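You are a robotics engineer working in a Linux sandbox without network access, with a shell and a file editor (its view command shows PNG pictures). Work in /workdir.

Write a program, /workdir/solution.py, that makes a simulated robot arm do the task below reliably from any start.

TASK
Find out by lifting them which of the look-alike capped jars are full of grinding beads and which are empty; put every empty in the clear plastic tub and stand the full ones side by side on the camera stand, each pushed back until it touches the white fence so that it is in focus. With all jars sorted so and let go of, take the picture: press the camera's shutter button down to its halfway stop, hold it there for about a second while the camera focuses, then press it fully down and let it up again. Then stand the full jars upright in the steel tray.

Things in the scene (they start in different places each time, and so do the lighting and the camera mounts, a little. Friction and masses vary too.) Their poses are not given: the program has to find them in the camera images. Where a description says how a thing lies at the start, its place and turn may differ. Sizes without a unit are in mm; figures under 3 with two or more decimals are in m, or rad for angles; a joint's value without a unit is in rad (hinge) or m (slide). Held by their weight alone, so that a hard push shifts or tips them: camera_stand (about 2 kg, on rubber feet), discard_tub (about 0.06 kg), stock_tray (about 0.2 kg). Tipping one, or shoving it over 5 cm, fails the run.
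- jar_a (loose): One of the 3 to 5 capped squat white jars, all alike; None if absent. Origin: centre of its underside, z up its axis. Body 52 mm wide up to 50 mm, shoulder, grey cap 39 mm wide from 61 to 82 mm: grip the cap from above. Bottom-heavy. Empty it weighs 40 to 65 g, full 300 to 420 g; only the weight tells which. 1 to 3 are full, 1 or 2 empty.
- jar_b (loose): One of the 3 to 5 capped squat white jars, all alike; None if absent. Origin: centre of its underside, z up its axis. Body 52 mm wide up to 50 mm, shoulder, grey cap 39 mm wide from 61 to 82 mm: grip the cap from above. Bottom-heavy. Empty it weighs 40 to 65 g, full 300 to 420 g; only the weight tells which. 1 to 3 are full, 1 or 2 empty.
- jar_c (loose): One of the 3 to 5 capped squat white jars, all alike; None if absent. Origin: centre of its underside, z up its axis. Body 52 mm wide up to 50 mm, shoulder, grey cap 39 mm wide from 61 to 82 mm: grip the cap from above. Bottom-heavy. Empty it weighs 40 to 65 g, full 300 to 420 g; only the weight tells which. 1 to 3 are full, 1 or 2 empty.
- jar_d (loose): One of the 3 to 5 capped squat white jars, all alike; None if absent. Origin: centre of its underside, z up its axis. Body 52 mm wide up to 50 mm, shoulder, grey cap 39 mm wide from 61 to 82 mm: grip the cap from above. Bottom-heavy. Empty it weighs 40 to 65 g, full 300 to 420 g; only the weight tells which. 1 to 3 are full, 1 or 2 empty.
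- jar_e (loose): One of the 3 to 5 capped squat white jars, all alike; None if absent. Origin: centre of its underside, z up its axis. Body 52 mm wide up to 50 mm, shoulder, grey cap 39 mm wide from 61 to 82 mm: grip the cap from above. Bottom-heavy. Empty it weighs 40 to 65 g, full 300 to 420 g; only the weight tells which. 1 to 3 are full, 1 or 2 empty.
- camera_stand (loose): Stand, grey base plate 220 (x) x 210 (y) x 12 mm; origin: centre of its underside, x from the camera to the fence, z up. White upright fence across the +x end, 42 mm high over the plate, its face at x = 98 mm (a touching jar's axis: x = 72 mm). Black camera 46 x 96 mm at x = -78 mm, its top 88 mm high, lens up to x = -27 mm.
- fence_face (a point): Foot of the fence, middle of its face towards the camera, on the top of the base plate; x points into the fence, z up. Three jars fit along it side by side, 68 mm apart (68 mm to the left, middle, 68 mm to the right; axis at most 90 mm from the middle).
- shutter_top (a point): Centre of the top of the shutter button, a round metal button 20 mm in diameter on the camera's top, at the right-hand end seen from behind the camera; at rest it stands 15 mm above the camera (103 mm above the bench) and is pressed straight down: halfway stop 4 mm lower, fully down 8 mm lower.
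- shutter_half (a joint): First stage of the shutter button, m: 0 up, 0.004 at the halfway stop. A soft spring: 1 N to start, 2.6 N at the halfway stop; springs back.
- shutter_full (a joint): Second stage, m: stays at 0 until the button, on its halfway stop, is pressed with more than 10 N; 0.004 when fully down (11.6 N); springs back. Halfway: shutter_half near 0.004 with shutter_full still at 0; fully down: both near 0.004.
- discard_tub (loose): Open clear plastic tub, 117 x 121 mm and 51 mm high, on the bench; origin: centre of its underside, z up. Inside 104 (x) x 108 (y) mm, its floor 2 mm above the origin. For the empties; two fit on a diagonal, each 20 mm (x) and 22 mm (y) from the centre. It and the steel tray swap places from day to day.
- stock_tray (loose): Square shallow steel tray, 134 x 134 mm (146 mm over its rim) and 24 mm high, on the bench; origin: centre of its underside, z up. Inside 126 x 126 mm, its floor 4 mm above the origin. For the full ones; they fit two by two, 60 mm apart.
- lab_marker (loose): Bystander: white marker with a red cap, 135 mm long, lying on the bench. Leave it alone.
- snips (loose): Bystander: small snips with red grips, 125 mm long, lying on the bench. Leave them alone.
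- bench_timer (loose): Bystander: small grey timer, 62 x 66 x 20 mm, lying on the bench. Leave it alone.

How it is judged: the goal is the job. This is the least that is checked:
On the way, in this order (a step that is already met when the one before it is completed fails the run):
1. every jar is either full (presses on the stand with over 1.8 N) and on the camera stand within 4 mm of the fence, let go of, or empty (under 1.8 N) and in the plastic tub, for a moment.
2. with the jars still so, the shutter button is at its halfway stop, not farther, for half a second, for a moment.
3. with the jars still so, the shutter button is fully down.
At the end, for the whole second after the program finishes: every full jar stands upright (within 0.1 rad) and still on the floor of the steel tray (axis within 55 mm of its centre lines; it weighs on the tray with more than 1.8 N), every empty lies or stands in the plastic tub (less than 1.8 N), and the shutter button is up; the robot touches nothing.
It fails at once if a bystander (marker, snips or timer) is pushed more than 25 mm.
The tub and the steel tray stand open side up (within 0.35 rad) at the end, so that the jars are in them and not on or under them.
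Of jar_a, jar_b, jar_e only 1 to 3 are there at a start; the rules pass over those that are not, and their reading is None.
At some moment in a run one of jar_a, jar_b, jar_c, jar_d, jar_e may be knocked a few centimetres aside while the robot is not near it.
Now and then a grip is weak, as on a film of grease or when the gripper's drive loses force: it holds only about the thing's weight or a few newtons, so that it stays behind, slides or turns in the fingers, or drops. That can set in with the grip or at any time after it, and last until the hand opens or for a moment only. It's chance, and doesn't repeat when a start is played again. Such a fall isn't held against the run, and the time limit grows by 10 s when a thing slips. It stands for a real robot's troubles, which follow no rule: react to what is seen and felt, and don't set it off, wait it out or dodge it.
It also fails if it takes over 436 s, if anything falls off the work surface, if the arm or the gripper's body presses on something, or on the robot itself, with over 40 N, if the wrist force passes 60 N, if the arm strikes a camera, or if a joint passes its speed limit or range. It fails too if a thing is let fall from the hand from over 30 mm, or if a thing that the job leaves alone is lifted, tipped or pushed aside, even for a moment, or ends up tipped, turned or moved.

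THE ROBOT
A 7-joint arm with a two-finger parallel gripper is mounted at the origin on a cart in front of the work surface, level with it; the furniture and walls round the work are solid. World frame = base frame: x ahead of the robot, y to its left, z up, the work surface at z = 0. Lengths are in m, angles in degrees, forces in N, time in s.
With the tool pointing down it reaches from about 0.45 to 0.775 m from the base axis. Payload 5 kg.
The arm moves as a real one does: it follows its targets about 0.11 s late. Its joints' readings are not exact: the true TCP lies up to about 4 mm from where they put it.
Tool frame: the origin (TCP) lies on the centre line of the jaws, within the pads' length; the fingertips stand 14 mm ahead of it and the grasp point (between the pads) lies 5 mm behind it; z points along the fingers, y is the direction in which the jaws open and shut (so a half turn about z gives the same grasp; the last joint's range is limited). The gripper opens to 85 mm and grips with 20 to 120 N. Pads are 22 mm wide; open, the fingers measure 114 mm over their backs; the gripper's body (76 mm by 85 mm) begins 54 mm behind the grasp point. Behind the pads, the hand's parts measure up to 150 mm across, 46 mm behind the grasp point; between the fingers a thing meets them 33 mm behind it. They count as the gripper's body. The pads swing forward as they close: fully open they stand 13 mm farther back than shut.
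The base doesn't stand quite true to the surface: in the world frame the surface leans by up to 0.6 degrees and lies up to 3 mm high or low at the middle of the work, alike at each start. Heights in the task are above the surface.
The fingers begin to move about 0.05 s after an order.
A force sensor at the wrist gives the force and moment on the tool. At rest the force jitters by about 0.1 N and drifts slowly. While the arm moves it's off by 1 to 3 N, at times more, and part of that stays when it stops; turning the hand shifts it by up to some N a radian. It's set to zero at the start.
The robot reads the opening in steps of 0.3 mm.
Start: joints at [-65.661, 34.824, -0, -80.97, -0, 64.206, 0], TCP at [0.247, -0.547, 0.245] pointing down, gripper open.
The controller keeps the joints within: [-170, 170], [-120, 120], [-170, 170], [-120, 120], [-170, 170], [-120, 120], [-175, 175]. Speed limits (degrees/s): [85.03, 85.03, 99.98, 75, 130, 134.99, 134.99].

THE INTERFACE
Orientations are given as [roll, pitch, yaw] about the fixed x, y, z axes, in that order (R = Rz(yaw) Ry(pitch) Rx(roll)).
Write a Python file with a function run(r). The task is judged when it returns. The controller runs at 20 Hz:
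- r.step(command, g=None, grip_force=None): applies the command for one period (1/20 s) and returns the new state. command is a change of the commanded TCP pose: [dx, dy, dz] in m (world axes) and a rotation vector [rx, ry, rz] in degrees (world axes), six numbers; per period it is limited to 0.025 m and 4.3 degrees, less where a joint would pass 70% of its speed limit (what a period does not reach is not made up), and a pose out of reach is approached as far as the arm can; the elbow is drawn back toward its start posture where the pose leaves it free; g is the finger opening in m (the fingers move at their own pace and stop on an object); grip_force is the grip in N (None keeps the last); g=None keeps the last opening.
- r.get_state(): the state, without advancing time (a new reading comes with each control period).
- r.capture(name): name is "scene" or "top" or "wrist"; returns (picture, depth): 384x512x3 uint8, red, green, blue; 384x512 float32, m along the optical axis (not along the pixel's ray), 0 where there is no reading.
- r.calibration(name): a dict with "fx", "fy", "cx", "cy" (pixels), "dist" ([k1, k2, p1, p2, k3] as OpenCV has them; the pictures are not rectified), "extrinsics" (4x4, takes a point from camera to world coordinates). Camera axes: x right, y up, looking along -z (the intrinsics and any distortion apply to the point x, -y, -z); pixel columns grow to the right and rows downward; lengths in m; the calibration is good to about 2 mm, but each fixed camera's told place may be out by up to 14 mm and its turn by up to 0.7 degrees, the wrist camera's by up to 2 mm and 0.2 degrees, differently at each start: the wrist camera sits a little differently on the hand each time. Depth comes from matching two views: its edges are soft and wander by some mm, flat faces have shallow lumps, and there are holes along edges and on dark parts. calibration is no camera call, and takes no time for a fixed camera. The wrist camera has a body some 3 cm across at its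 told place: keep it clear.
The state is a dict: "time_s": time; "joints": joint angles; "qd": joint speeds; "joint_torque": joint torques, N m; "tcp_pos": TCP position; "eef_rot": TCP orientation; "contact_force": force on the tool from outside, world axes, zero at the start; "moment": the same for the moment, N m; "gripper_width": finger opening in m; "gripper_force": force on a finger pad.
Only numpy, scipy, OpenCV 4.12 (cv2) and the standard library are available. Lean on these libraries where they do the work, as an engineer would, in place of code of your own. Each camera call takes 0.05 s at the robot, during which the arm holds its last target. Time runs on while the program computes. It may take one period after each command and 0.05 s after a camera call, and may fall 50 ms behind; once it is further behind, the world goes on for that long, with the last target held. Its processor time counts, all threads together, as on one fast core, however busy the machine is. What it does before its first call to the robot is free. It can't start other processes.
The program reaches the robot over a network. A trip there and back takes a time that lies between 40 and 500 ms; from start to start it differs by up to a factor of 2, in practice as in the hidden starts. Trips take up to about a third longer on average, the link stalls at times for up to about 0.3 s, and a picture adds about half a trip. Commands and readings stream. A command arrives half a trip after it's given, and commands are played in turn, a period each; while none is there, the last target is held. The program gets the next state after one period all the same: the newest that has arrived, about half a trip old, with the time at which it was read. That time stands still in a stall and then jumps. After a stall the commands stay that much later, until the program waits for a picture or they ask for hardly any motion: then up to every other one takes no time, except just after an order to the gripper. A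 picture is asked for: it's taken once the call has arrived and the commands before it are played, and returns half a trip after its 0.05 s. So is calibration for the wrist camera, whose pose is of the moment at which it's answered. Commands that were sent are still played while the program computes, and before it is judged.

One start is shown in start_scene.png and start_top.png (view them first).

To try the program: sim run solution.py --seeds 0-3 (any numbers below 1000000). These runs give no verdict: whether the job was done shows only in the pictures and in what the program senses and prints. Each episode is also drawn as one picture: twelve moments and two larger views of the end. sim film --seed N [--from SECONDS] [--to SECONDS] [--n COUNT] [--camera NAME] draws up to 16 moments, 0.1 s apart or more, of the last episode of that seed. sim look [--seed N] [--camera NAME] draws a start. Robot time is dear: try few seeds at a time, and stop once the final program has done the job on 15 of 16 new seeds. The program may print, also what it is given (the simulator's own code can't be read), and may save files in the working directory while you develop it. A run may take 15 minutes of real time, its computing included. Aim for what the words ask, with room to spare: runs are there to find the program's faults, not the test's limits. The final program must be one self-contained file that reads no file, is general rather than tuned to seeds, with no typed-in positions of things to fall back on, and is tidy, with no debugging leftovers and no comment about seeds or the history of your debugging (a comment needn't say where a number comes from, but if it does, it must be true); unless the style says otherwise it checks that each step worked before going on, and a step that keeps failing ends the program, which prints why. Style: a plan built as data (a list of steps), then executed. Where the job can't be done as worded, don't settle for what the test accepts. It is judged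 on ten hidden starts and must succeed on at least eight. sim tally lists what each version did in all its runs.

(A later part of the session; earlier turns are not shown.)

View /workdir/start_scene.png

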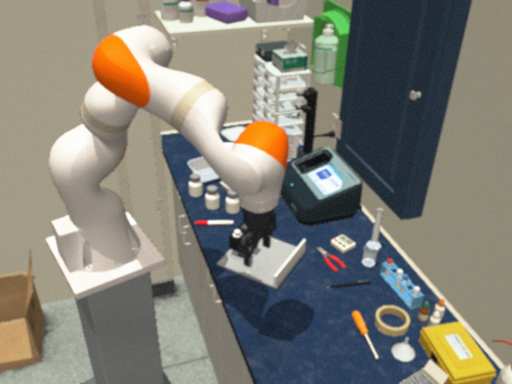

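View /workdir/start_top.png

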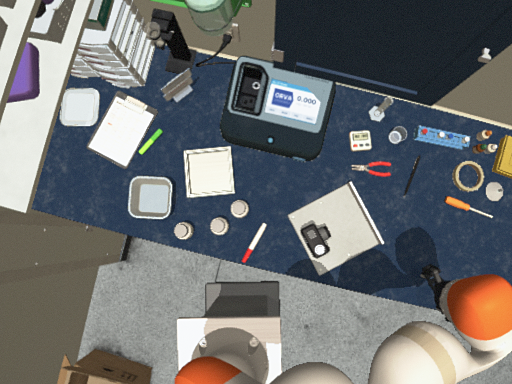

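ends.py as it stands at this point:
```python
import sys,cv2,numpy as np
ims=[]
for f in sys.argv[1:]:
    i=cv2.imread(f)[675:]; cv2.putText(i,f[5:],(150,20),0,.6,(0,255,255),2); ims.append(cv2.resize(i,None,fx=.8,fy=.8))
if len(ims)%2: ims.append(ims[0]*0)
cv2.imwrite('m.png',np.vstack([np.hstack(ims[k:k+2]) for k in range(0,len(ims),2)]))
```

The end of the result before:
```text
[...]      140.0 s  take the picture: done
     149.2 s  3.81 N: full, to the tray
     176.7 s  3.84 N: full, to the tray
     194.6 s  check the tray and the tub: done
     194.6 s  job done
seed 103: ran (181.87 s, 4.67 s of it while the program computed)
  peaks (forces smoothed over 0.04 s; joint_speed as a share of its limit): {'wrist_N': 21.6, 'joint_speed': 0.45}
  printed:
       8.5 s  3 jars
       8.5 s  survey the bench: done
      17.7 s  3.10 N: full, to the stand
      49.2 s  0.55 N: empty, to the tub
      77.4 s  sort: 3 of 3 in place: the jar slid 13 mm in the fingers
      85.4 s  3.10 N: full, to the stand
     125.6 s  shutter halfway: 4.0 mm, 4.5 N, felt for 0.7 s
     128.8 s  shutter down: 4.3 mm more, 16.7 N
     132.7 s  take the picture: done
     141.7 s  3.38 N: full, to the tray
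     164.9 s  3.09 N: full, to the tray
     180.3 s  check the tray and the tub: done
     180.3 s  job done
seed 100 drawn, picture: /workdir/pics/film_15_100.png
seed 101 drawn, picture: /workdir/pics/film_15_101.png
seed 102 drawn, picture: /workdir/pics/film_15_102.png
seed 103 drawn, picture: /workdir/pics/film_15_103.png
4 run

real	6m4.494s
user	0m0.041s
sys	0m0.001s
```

```bash
cd /workdir; python3 ends.py pics/film_15_*.png; sim film --seed 101 --from 108 --to 140 --n 12 --camera wrist;  sim run solution.py --seeds 104-109 | grep -v "in place: done"
```

View /workdir/m.png

View /workdir/pics/part_7_101.png

```text
picture: /workdir/pics/part_7_101.png
seed 104: ran (186.48 s, 4.72 s of it while the program computed)
  peaks (forces smoothed over 0.04 s; joint_speed as a share of its limit): {'wrist_N': 20.79, 'joint_speed': 0.53}
  printed:
       8.1 s  4 jars
       8.1 s  survey the bench: done
      18.2 s  0.75 N: empty, to the tub
      39.0 s  3.35 N: full, to the stand
      66.4 s  0.86 N: empty, to the tub
      86.9 s  3.52 N: full, to the stand
     129.9 s  shutter halfway: 4.2 mm, 5.5 N, felt for 1.0 s
     133.1 s  shutter down: 4.3 mm more, 16.0 N
     136.8 s  take the picture: done
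     146.0 s  3.44 N: full, to the tray
     169.2 s  3.29 N: full, to the tray
     184.8 s  check the tray and the tub: done
     184.8 s  job done
seed 105: ran (195.35 s, 4.97 s of it while the program computed)
  peaks (forces smoothed over 0.04 s; joint_speed as a share of its limit): {'wrist_N': 21.6, 'joint_speed': 0.56}
  printed:
       8.3 s  3 jars
       8.3 s  survey the bench: done
      24.5 s  sort: 1 of 3 in place: the jar slid 13 mm in the fingers
      32.5 s  0.73 N: empty, to the tub
      52.2 s  3.96 N: full, to the stand
      67.5 s  sort: 2 of 3 in place: the jars are not yet seen in place
      77.5 s  0.64 N: empty, to the tub
      96.3 s  3.83 N: full, to the stand
     135.6 s  shutter halfway: 4.0 mm, 5.6 N, felt for 1.0 s
     138.8 s  shutter down: 4.3 mm more, 17.4 N
     142.4 s  take the picture: done
     151.4 s  3.46 N: full, to the tray
     177.2 s  3.85 N: full, to the tray
     193.7 s  check the tray and the tub: done
     193.7 s  job done
seed 106: ran (222.11 s, 5.53 s of it while the program computed)
  peaks (forces smoothed over 0.04 s; joint_speed as a share of its limit): {'wrist_N': 20.49, 'joint_speed': 0.41}
  printed:
       8.1 s  4 jars
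       8.1 s  survey the bench: done
      17.0 s  3.62 N: full, to the stand
      48.0 s  sort: 2 of 4 in place: the jar is not in the hand
      56.8 s  0.37 N: empty, to the tub
      78.7 s  3.52 N: full, to the stand
     103.9 s  3.43 N: full, to the stand
     144.1 s  shutter halfway: 4.1 mm, 4.5 N, felt for 0.7 s
     147.3 s  shutter down: 4.3 mm more, 16.9 N
     150.8 s  take the picture: done
     159.8 s  3.71 N: full, to the tray
     182.4 s  3.37 N: full, to the tray
     205.6 s  3.54 N: full, to the tray
     220.5 s  check the tray and the tub: done
     220.5 s  job done
seed 107: ran (278.06 s, 6.61 s of it while the program computed)
  peaks (forces smoothed over 0.04 s; joint_speed as a share of its limit): {'wrist_N': 21.56, 'joint_speed': 0.55}
  printed:
       8.3 s  5 jars
       8.3 s  survey the bench: done
      18.1 s  0.67 N: empty, to the tub
      41.9 s  3.45 N: full, to the stand
      69.2 s  3.68 N: full, to the stand
      86.3 s  sort: 3 of 5 in place: the jars are not yet seen in place
     100.1 s  sort: 3 of 5 in place: the jar is not in the hand
     109.4 s  3.62 N: full, to the stand
     133.8 s  0.76 N: empty, to the tub
     153.7 s  3.45 N: full, to the stand
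     193.2 s  shutter halfway: 4.1 mm, 6.0 N, felt for 1.1 s
     196.4 s  shutter down: 4.3 mm more, 15.5 N
     200.0 s  take the picture: done
     209.2 s  3.63 N: full, to the tray
     234.8 s  3.15 N: full, to the tray
     259.9 s  3.52 N: full, to the tray
     276.4 s  check the tray and the tub: done
     276.4 s  job done
seed 108: ran (214.37 s, 4.78 s of it while the program computed)
  peaks (forces smoothed over 0.04 s; joint_speed as a share of its limit): {'wrist_N': 22.2, 'joint_speed': 0.48}
  printed:
       8.4 s  4 jars
       8.4 s  survey the bench: done
      17.7 s  0.56 N: empty, to the tub
      38.2 s  4.06 N: full, to the stand
      66.2 s  3.19 N: full, to the stand
      81.9 s  sort: 3 of 4 in place: the jars are not yet seen in place
      91.6 s  4.05 N: full, to the stand
     116.3 s  0.50 N: empty, to the tub
     129.5 s  the floor was not felt
     154.6 s  shutter halfway: 4.1 mm, 5.8 N, felt for 1.0 s
     157.6 s  shutter down: 4.3 mm more, 15.1 N
     161.3 s  take the picture: done
     170.7 s  3.17 N: full, to the tray
     196.4 s  4.09 N: full, to the tray
     212.7 s  check the tray and the tub: done
     212.7 s  job done
seed 109: ran (145.02 s, 6.64 s of it while the program computed)
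  peaks (forces smoothed over 0.04 s; joint_speed as a share of its limit): {'wrist_N': 3.72, 'joint_speed': 0.45}
  printed:
       8.2 s  4 jars
       8.2 s  survey the bench: done
      14.2 s  sort: 1 of 4 in place: the jars are not yet seen in place
      41.1 s  sort: 1 of 4 in place: a jar is nowhere to be seen
      66.8 s  sort: 1 of 4 in place: a jar is nowhere to be seen
      92.4 s  sort: 1 of 4 in place: a jar is nowhere to be seen
     117.9 s  sort: 1 of 4 in place: a jar is nowhere to be seen
     143.5 s  sort: 1 of 4 in place: a jar is nowhere to be seen
     143.5 s  giving up at 'sort: 1 of 4 in place' after 6 tries: a jar is nowhere to be seen
seed 104 drawn, picture: /workdir/pics/film_21_104.png
seed 105 drawn, picture: /workdir/pics/film_21_105.png
seed 106 drawn, picture: /workdir/pics/film_21_106.png
seed 107 drawn, picture: /workdir/pics/film_21_107.png
seed 108 drawn, picture: /workdir/pics/film_21_108.png
seed 109 drawn, picture: /workdir/pics/film_21_109.png
6 run
```

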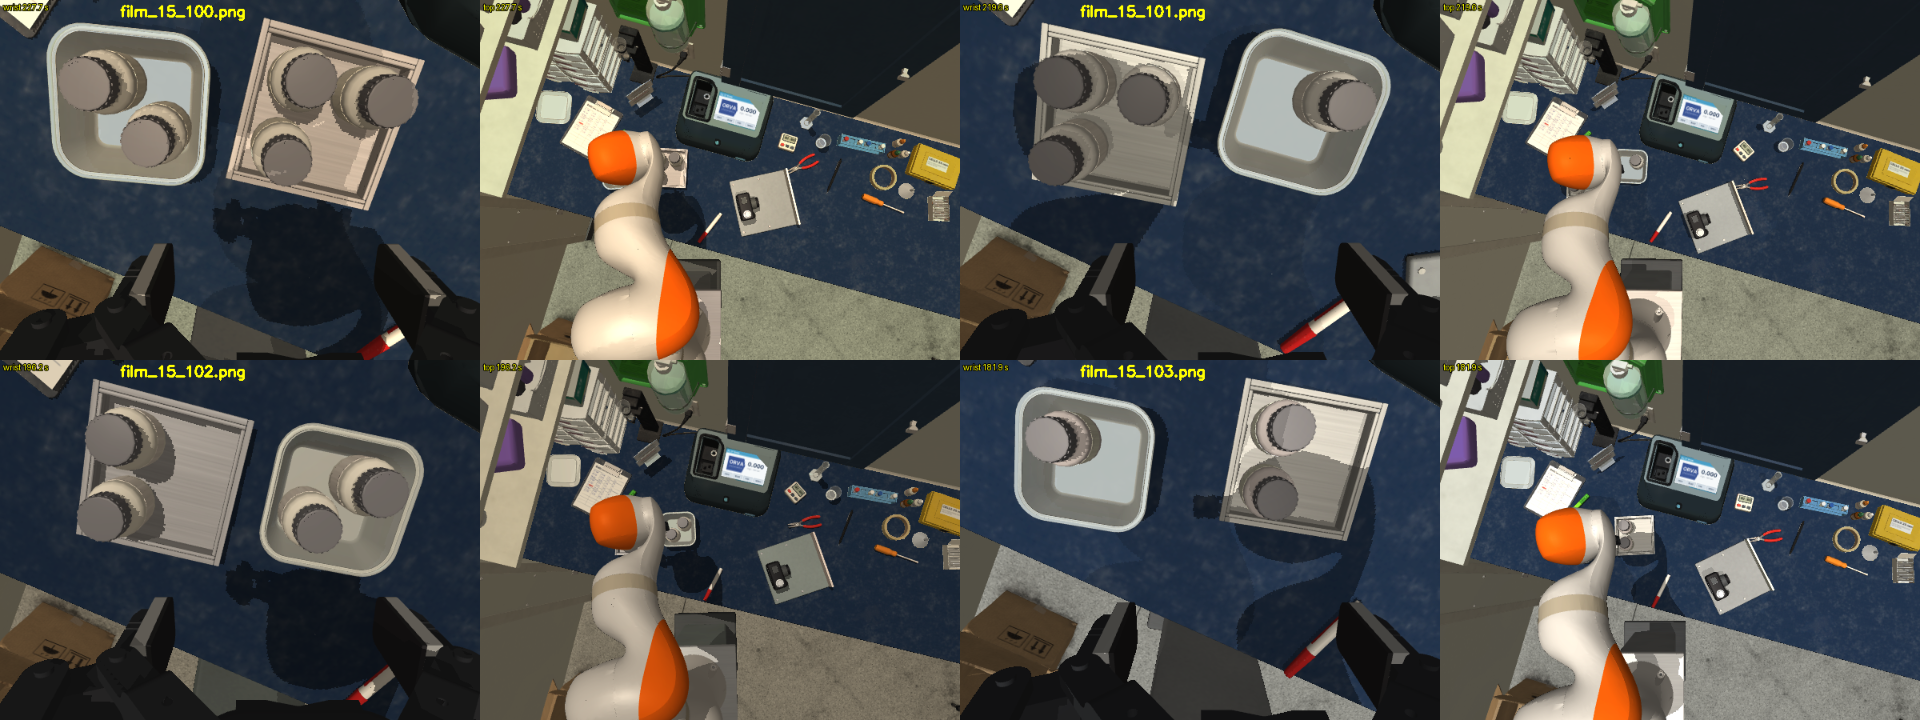

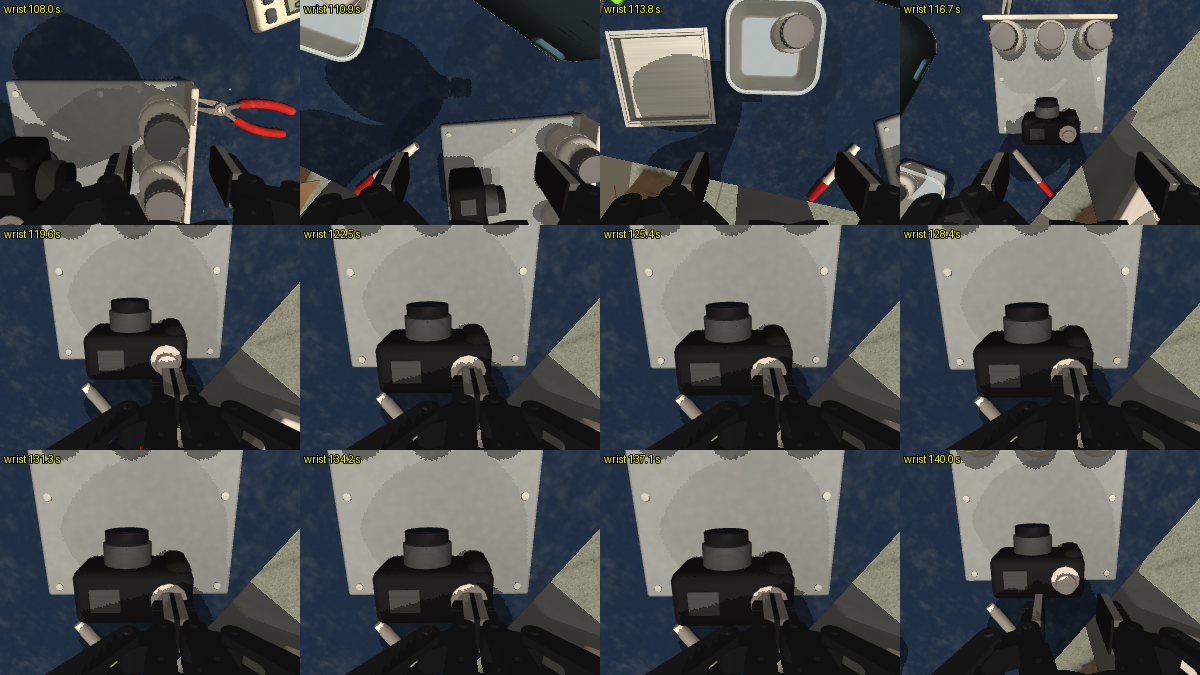

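```bash
cd /workdir; python3 ends.py pics/film_21_*.png; sim film --seed 109 --from 0 --to 15 --n 16 --camera scene
```

View /workdir/m.png

View /workdir/pics/part_8_109.png

```text
picture: /workdir/pics/part_8_109.png
```

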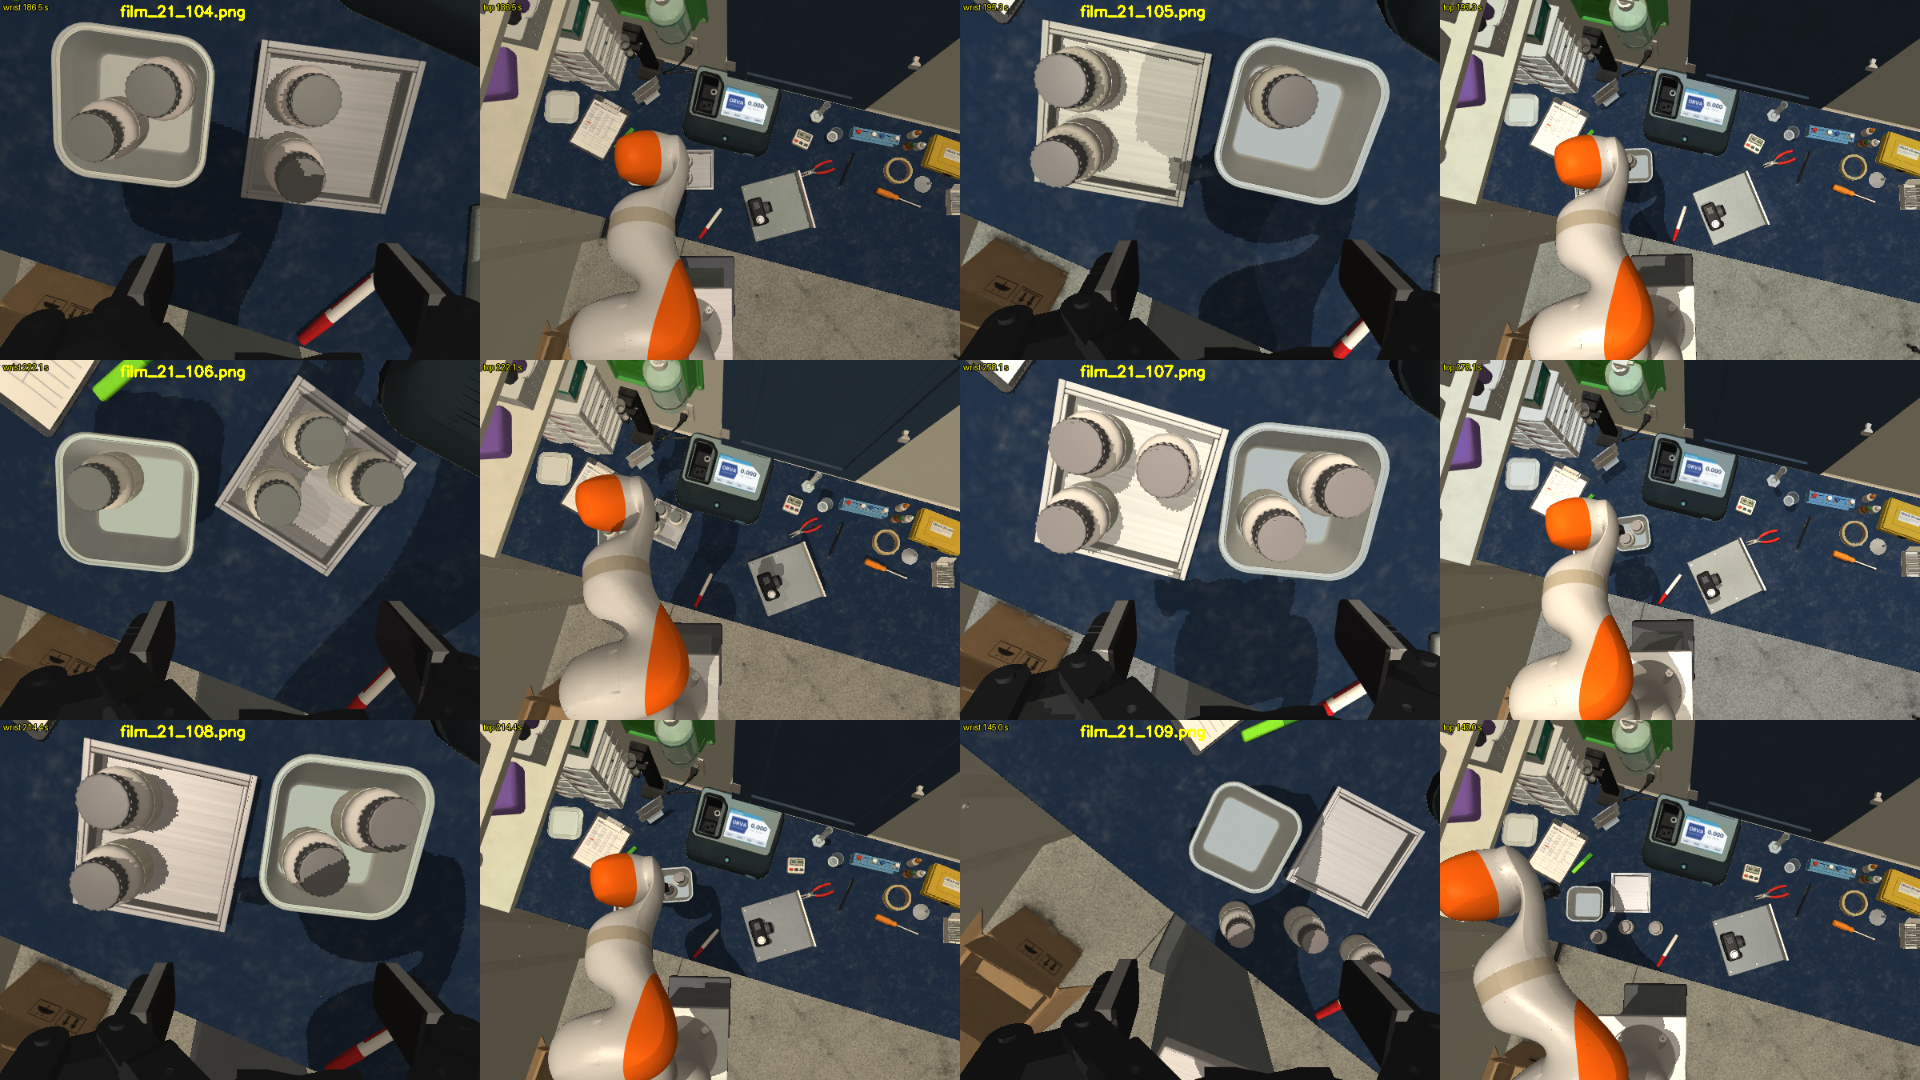

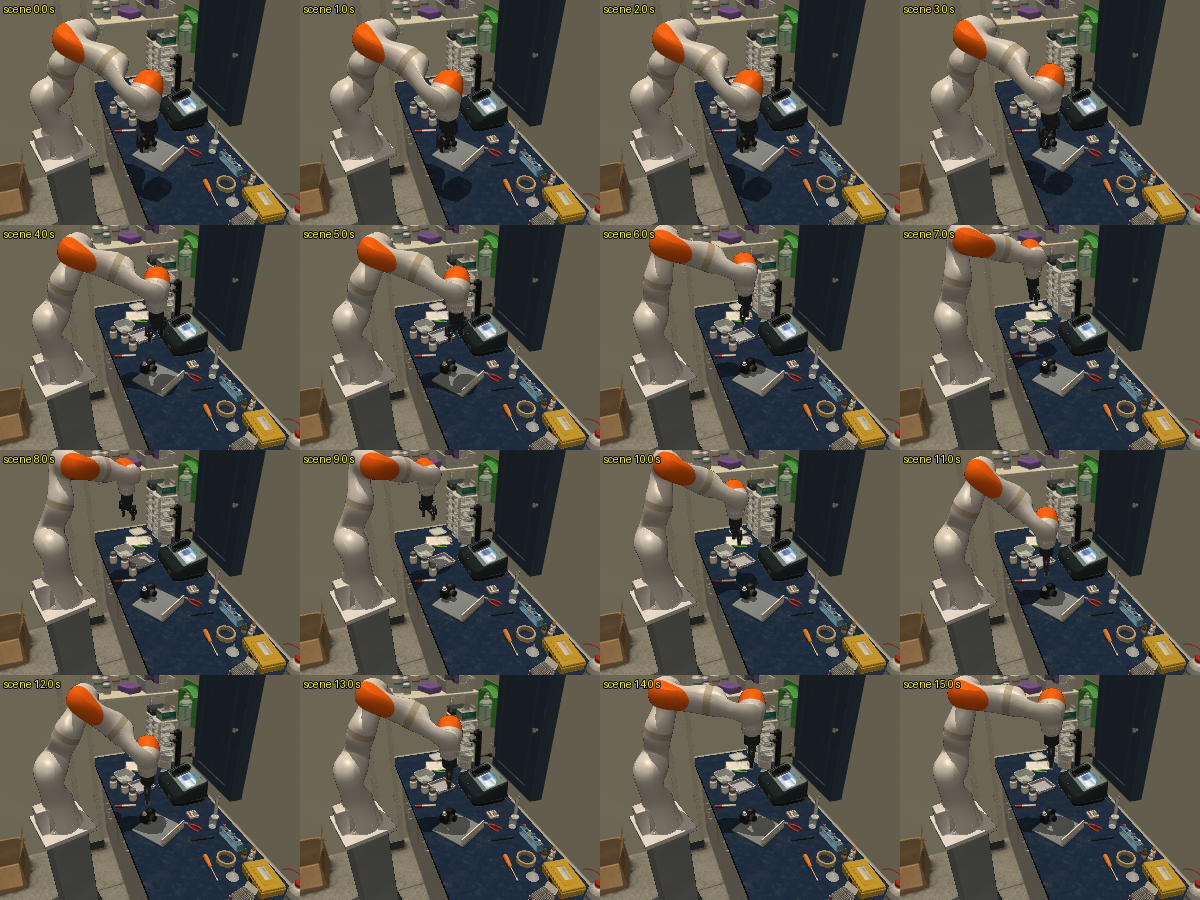

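```bash
cd /workdir; cat > t_sv.py <<'E'
import numpy as np, types, sys, pickle
np.set_printoptions(precision=3,suppress=True,linewidth=200)
S=types.ModuleType('S'); sys.modules['S']=S; exec(open('/workdir/solution.py').read(),S.__dict__)
def run(r):
    rec=[]; oi=S.View.__init__
    def init(s,*a): rec.append(a); oi(s,*a)
    S.View.__init__=init
    ou=S.Scene.update
    def up(sc,v):
        for k in(0,1):
            print([(f.name,f.xy,round(f.yaw)) for f in sc.fixtures],[(j.top,round(j.tilt)) for j in sc.jars])
            if k==0: ou(sc,v)
    S.Scene.update=up
    job=S.Job(r); job.survey(); pickle.dump(rec,open('/workdir/d/sv.pkl','wb'))
E
sim run t_sv.py --seeds 109-109; sim film --seed 106 --from 0 --to 60 --n 16 --camera top;  sim film --seed 107 --from 34 --to 94 --n 16 --camera top
```

View /workdir/pics/part_9_106.png

View /workdir/pics/part_10_107.png

```text
seed 109: ran (9.7 s, 1.57 s of it while the program computed)
  peaks (forces smoothed over 0.04 s; joint_speed as a share of its limit): {'wrist_N': 3.64, 'joint_speed': 0.25}
  printed:
    [('stand', array([ 0.422, -0.406]), 285), ('tub', array([0.542, 0.194]), 85), ('tray', array([0.59, 0.03]), 0)] [(array([0.426, 0.136, 0.082]), 0), (array([ 0.461, -0.065,  0.084]), 0), (array([0.464, 0.041, 0.08 ]), 0)]
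    [('stand', array([ 0.421, -0.389]), 287), ('tub', array([0.542, 0.194]), 85), ('tray', array([0.59, 0.03]), 0)] [(array([ 0.41 , -0.304,  0.089]), 4), (array([0.426, 0.136, 0.082]), 0), (array([ 0.461, -0.065,  0.084]), 0), (array([0.464, 0.041, 0.08 ]), 0)]
    [('stand', array([ 0.424, -0.388]), 287), ('tub', array([0.542, 0.194]), 85), ('tray', array([0.59, 0.03]), 0)] [(array([ 0.41 , -0.304,  0.089]), 4), (array([0.426, 0.136, 0.082]), 0), (array([ 0.461, -0.065,  0.084]), 0), (array([0.464, 0.041, 0.08 ]), 0)]
    [('stand', array([ 0.424, -0.388]), 287), ('tub', array([0.55 , 0.205]), 90), ('tray', array([0.597, 0.046]), 0)] [(array([0.434, 0.155, 0.082]), 1), (array([ 0.468, -0.05 ,  0.082]), 0), (array([0.47 , 0.057, 0.082]), 2), (array([ 0.41 , -0.304,  0.089]), 4)]
       8.0 s  4 jars
seed 109 drawn, picture: /workdir/pics/film_22_109.png
1 run
picture: /workdir/pics/part_9_106.png
picture: /workdir/pics/part_10_107.png
```

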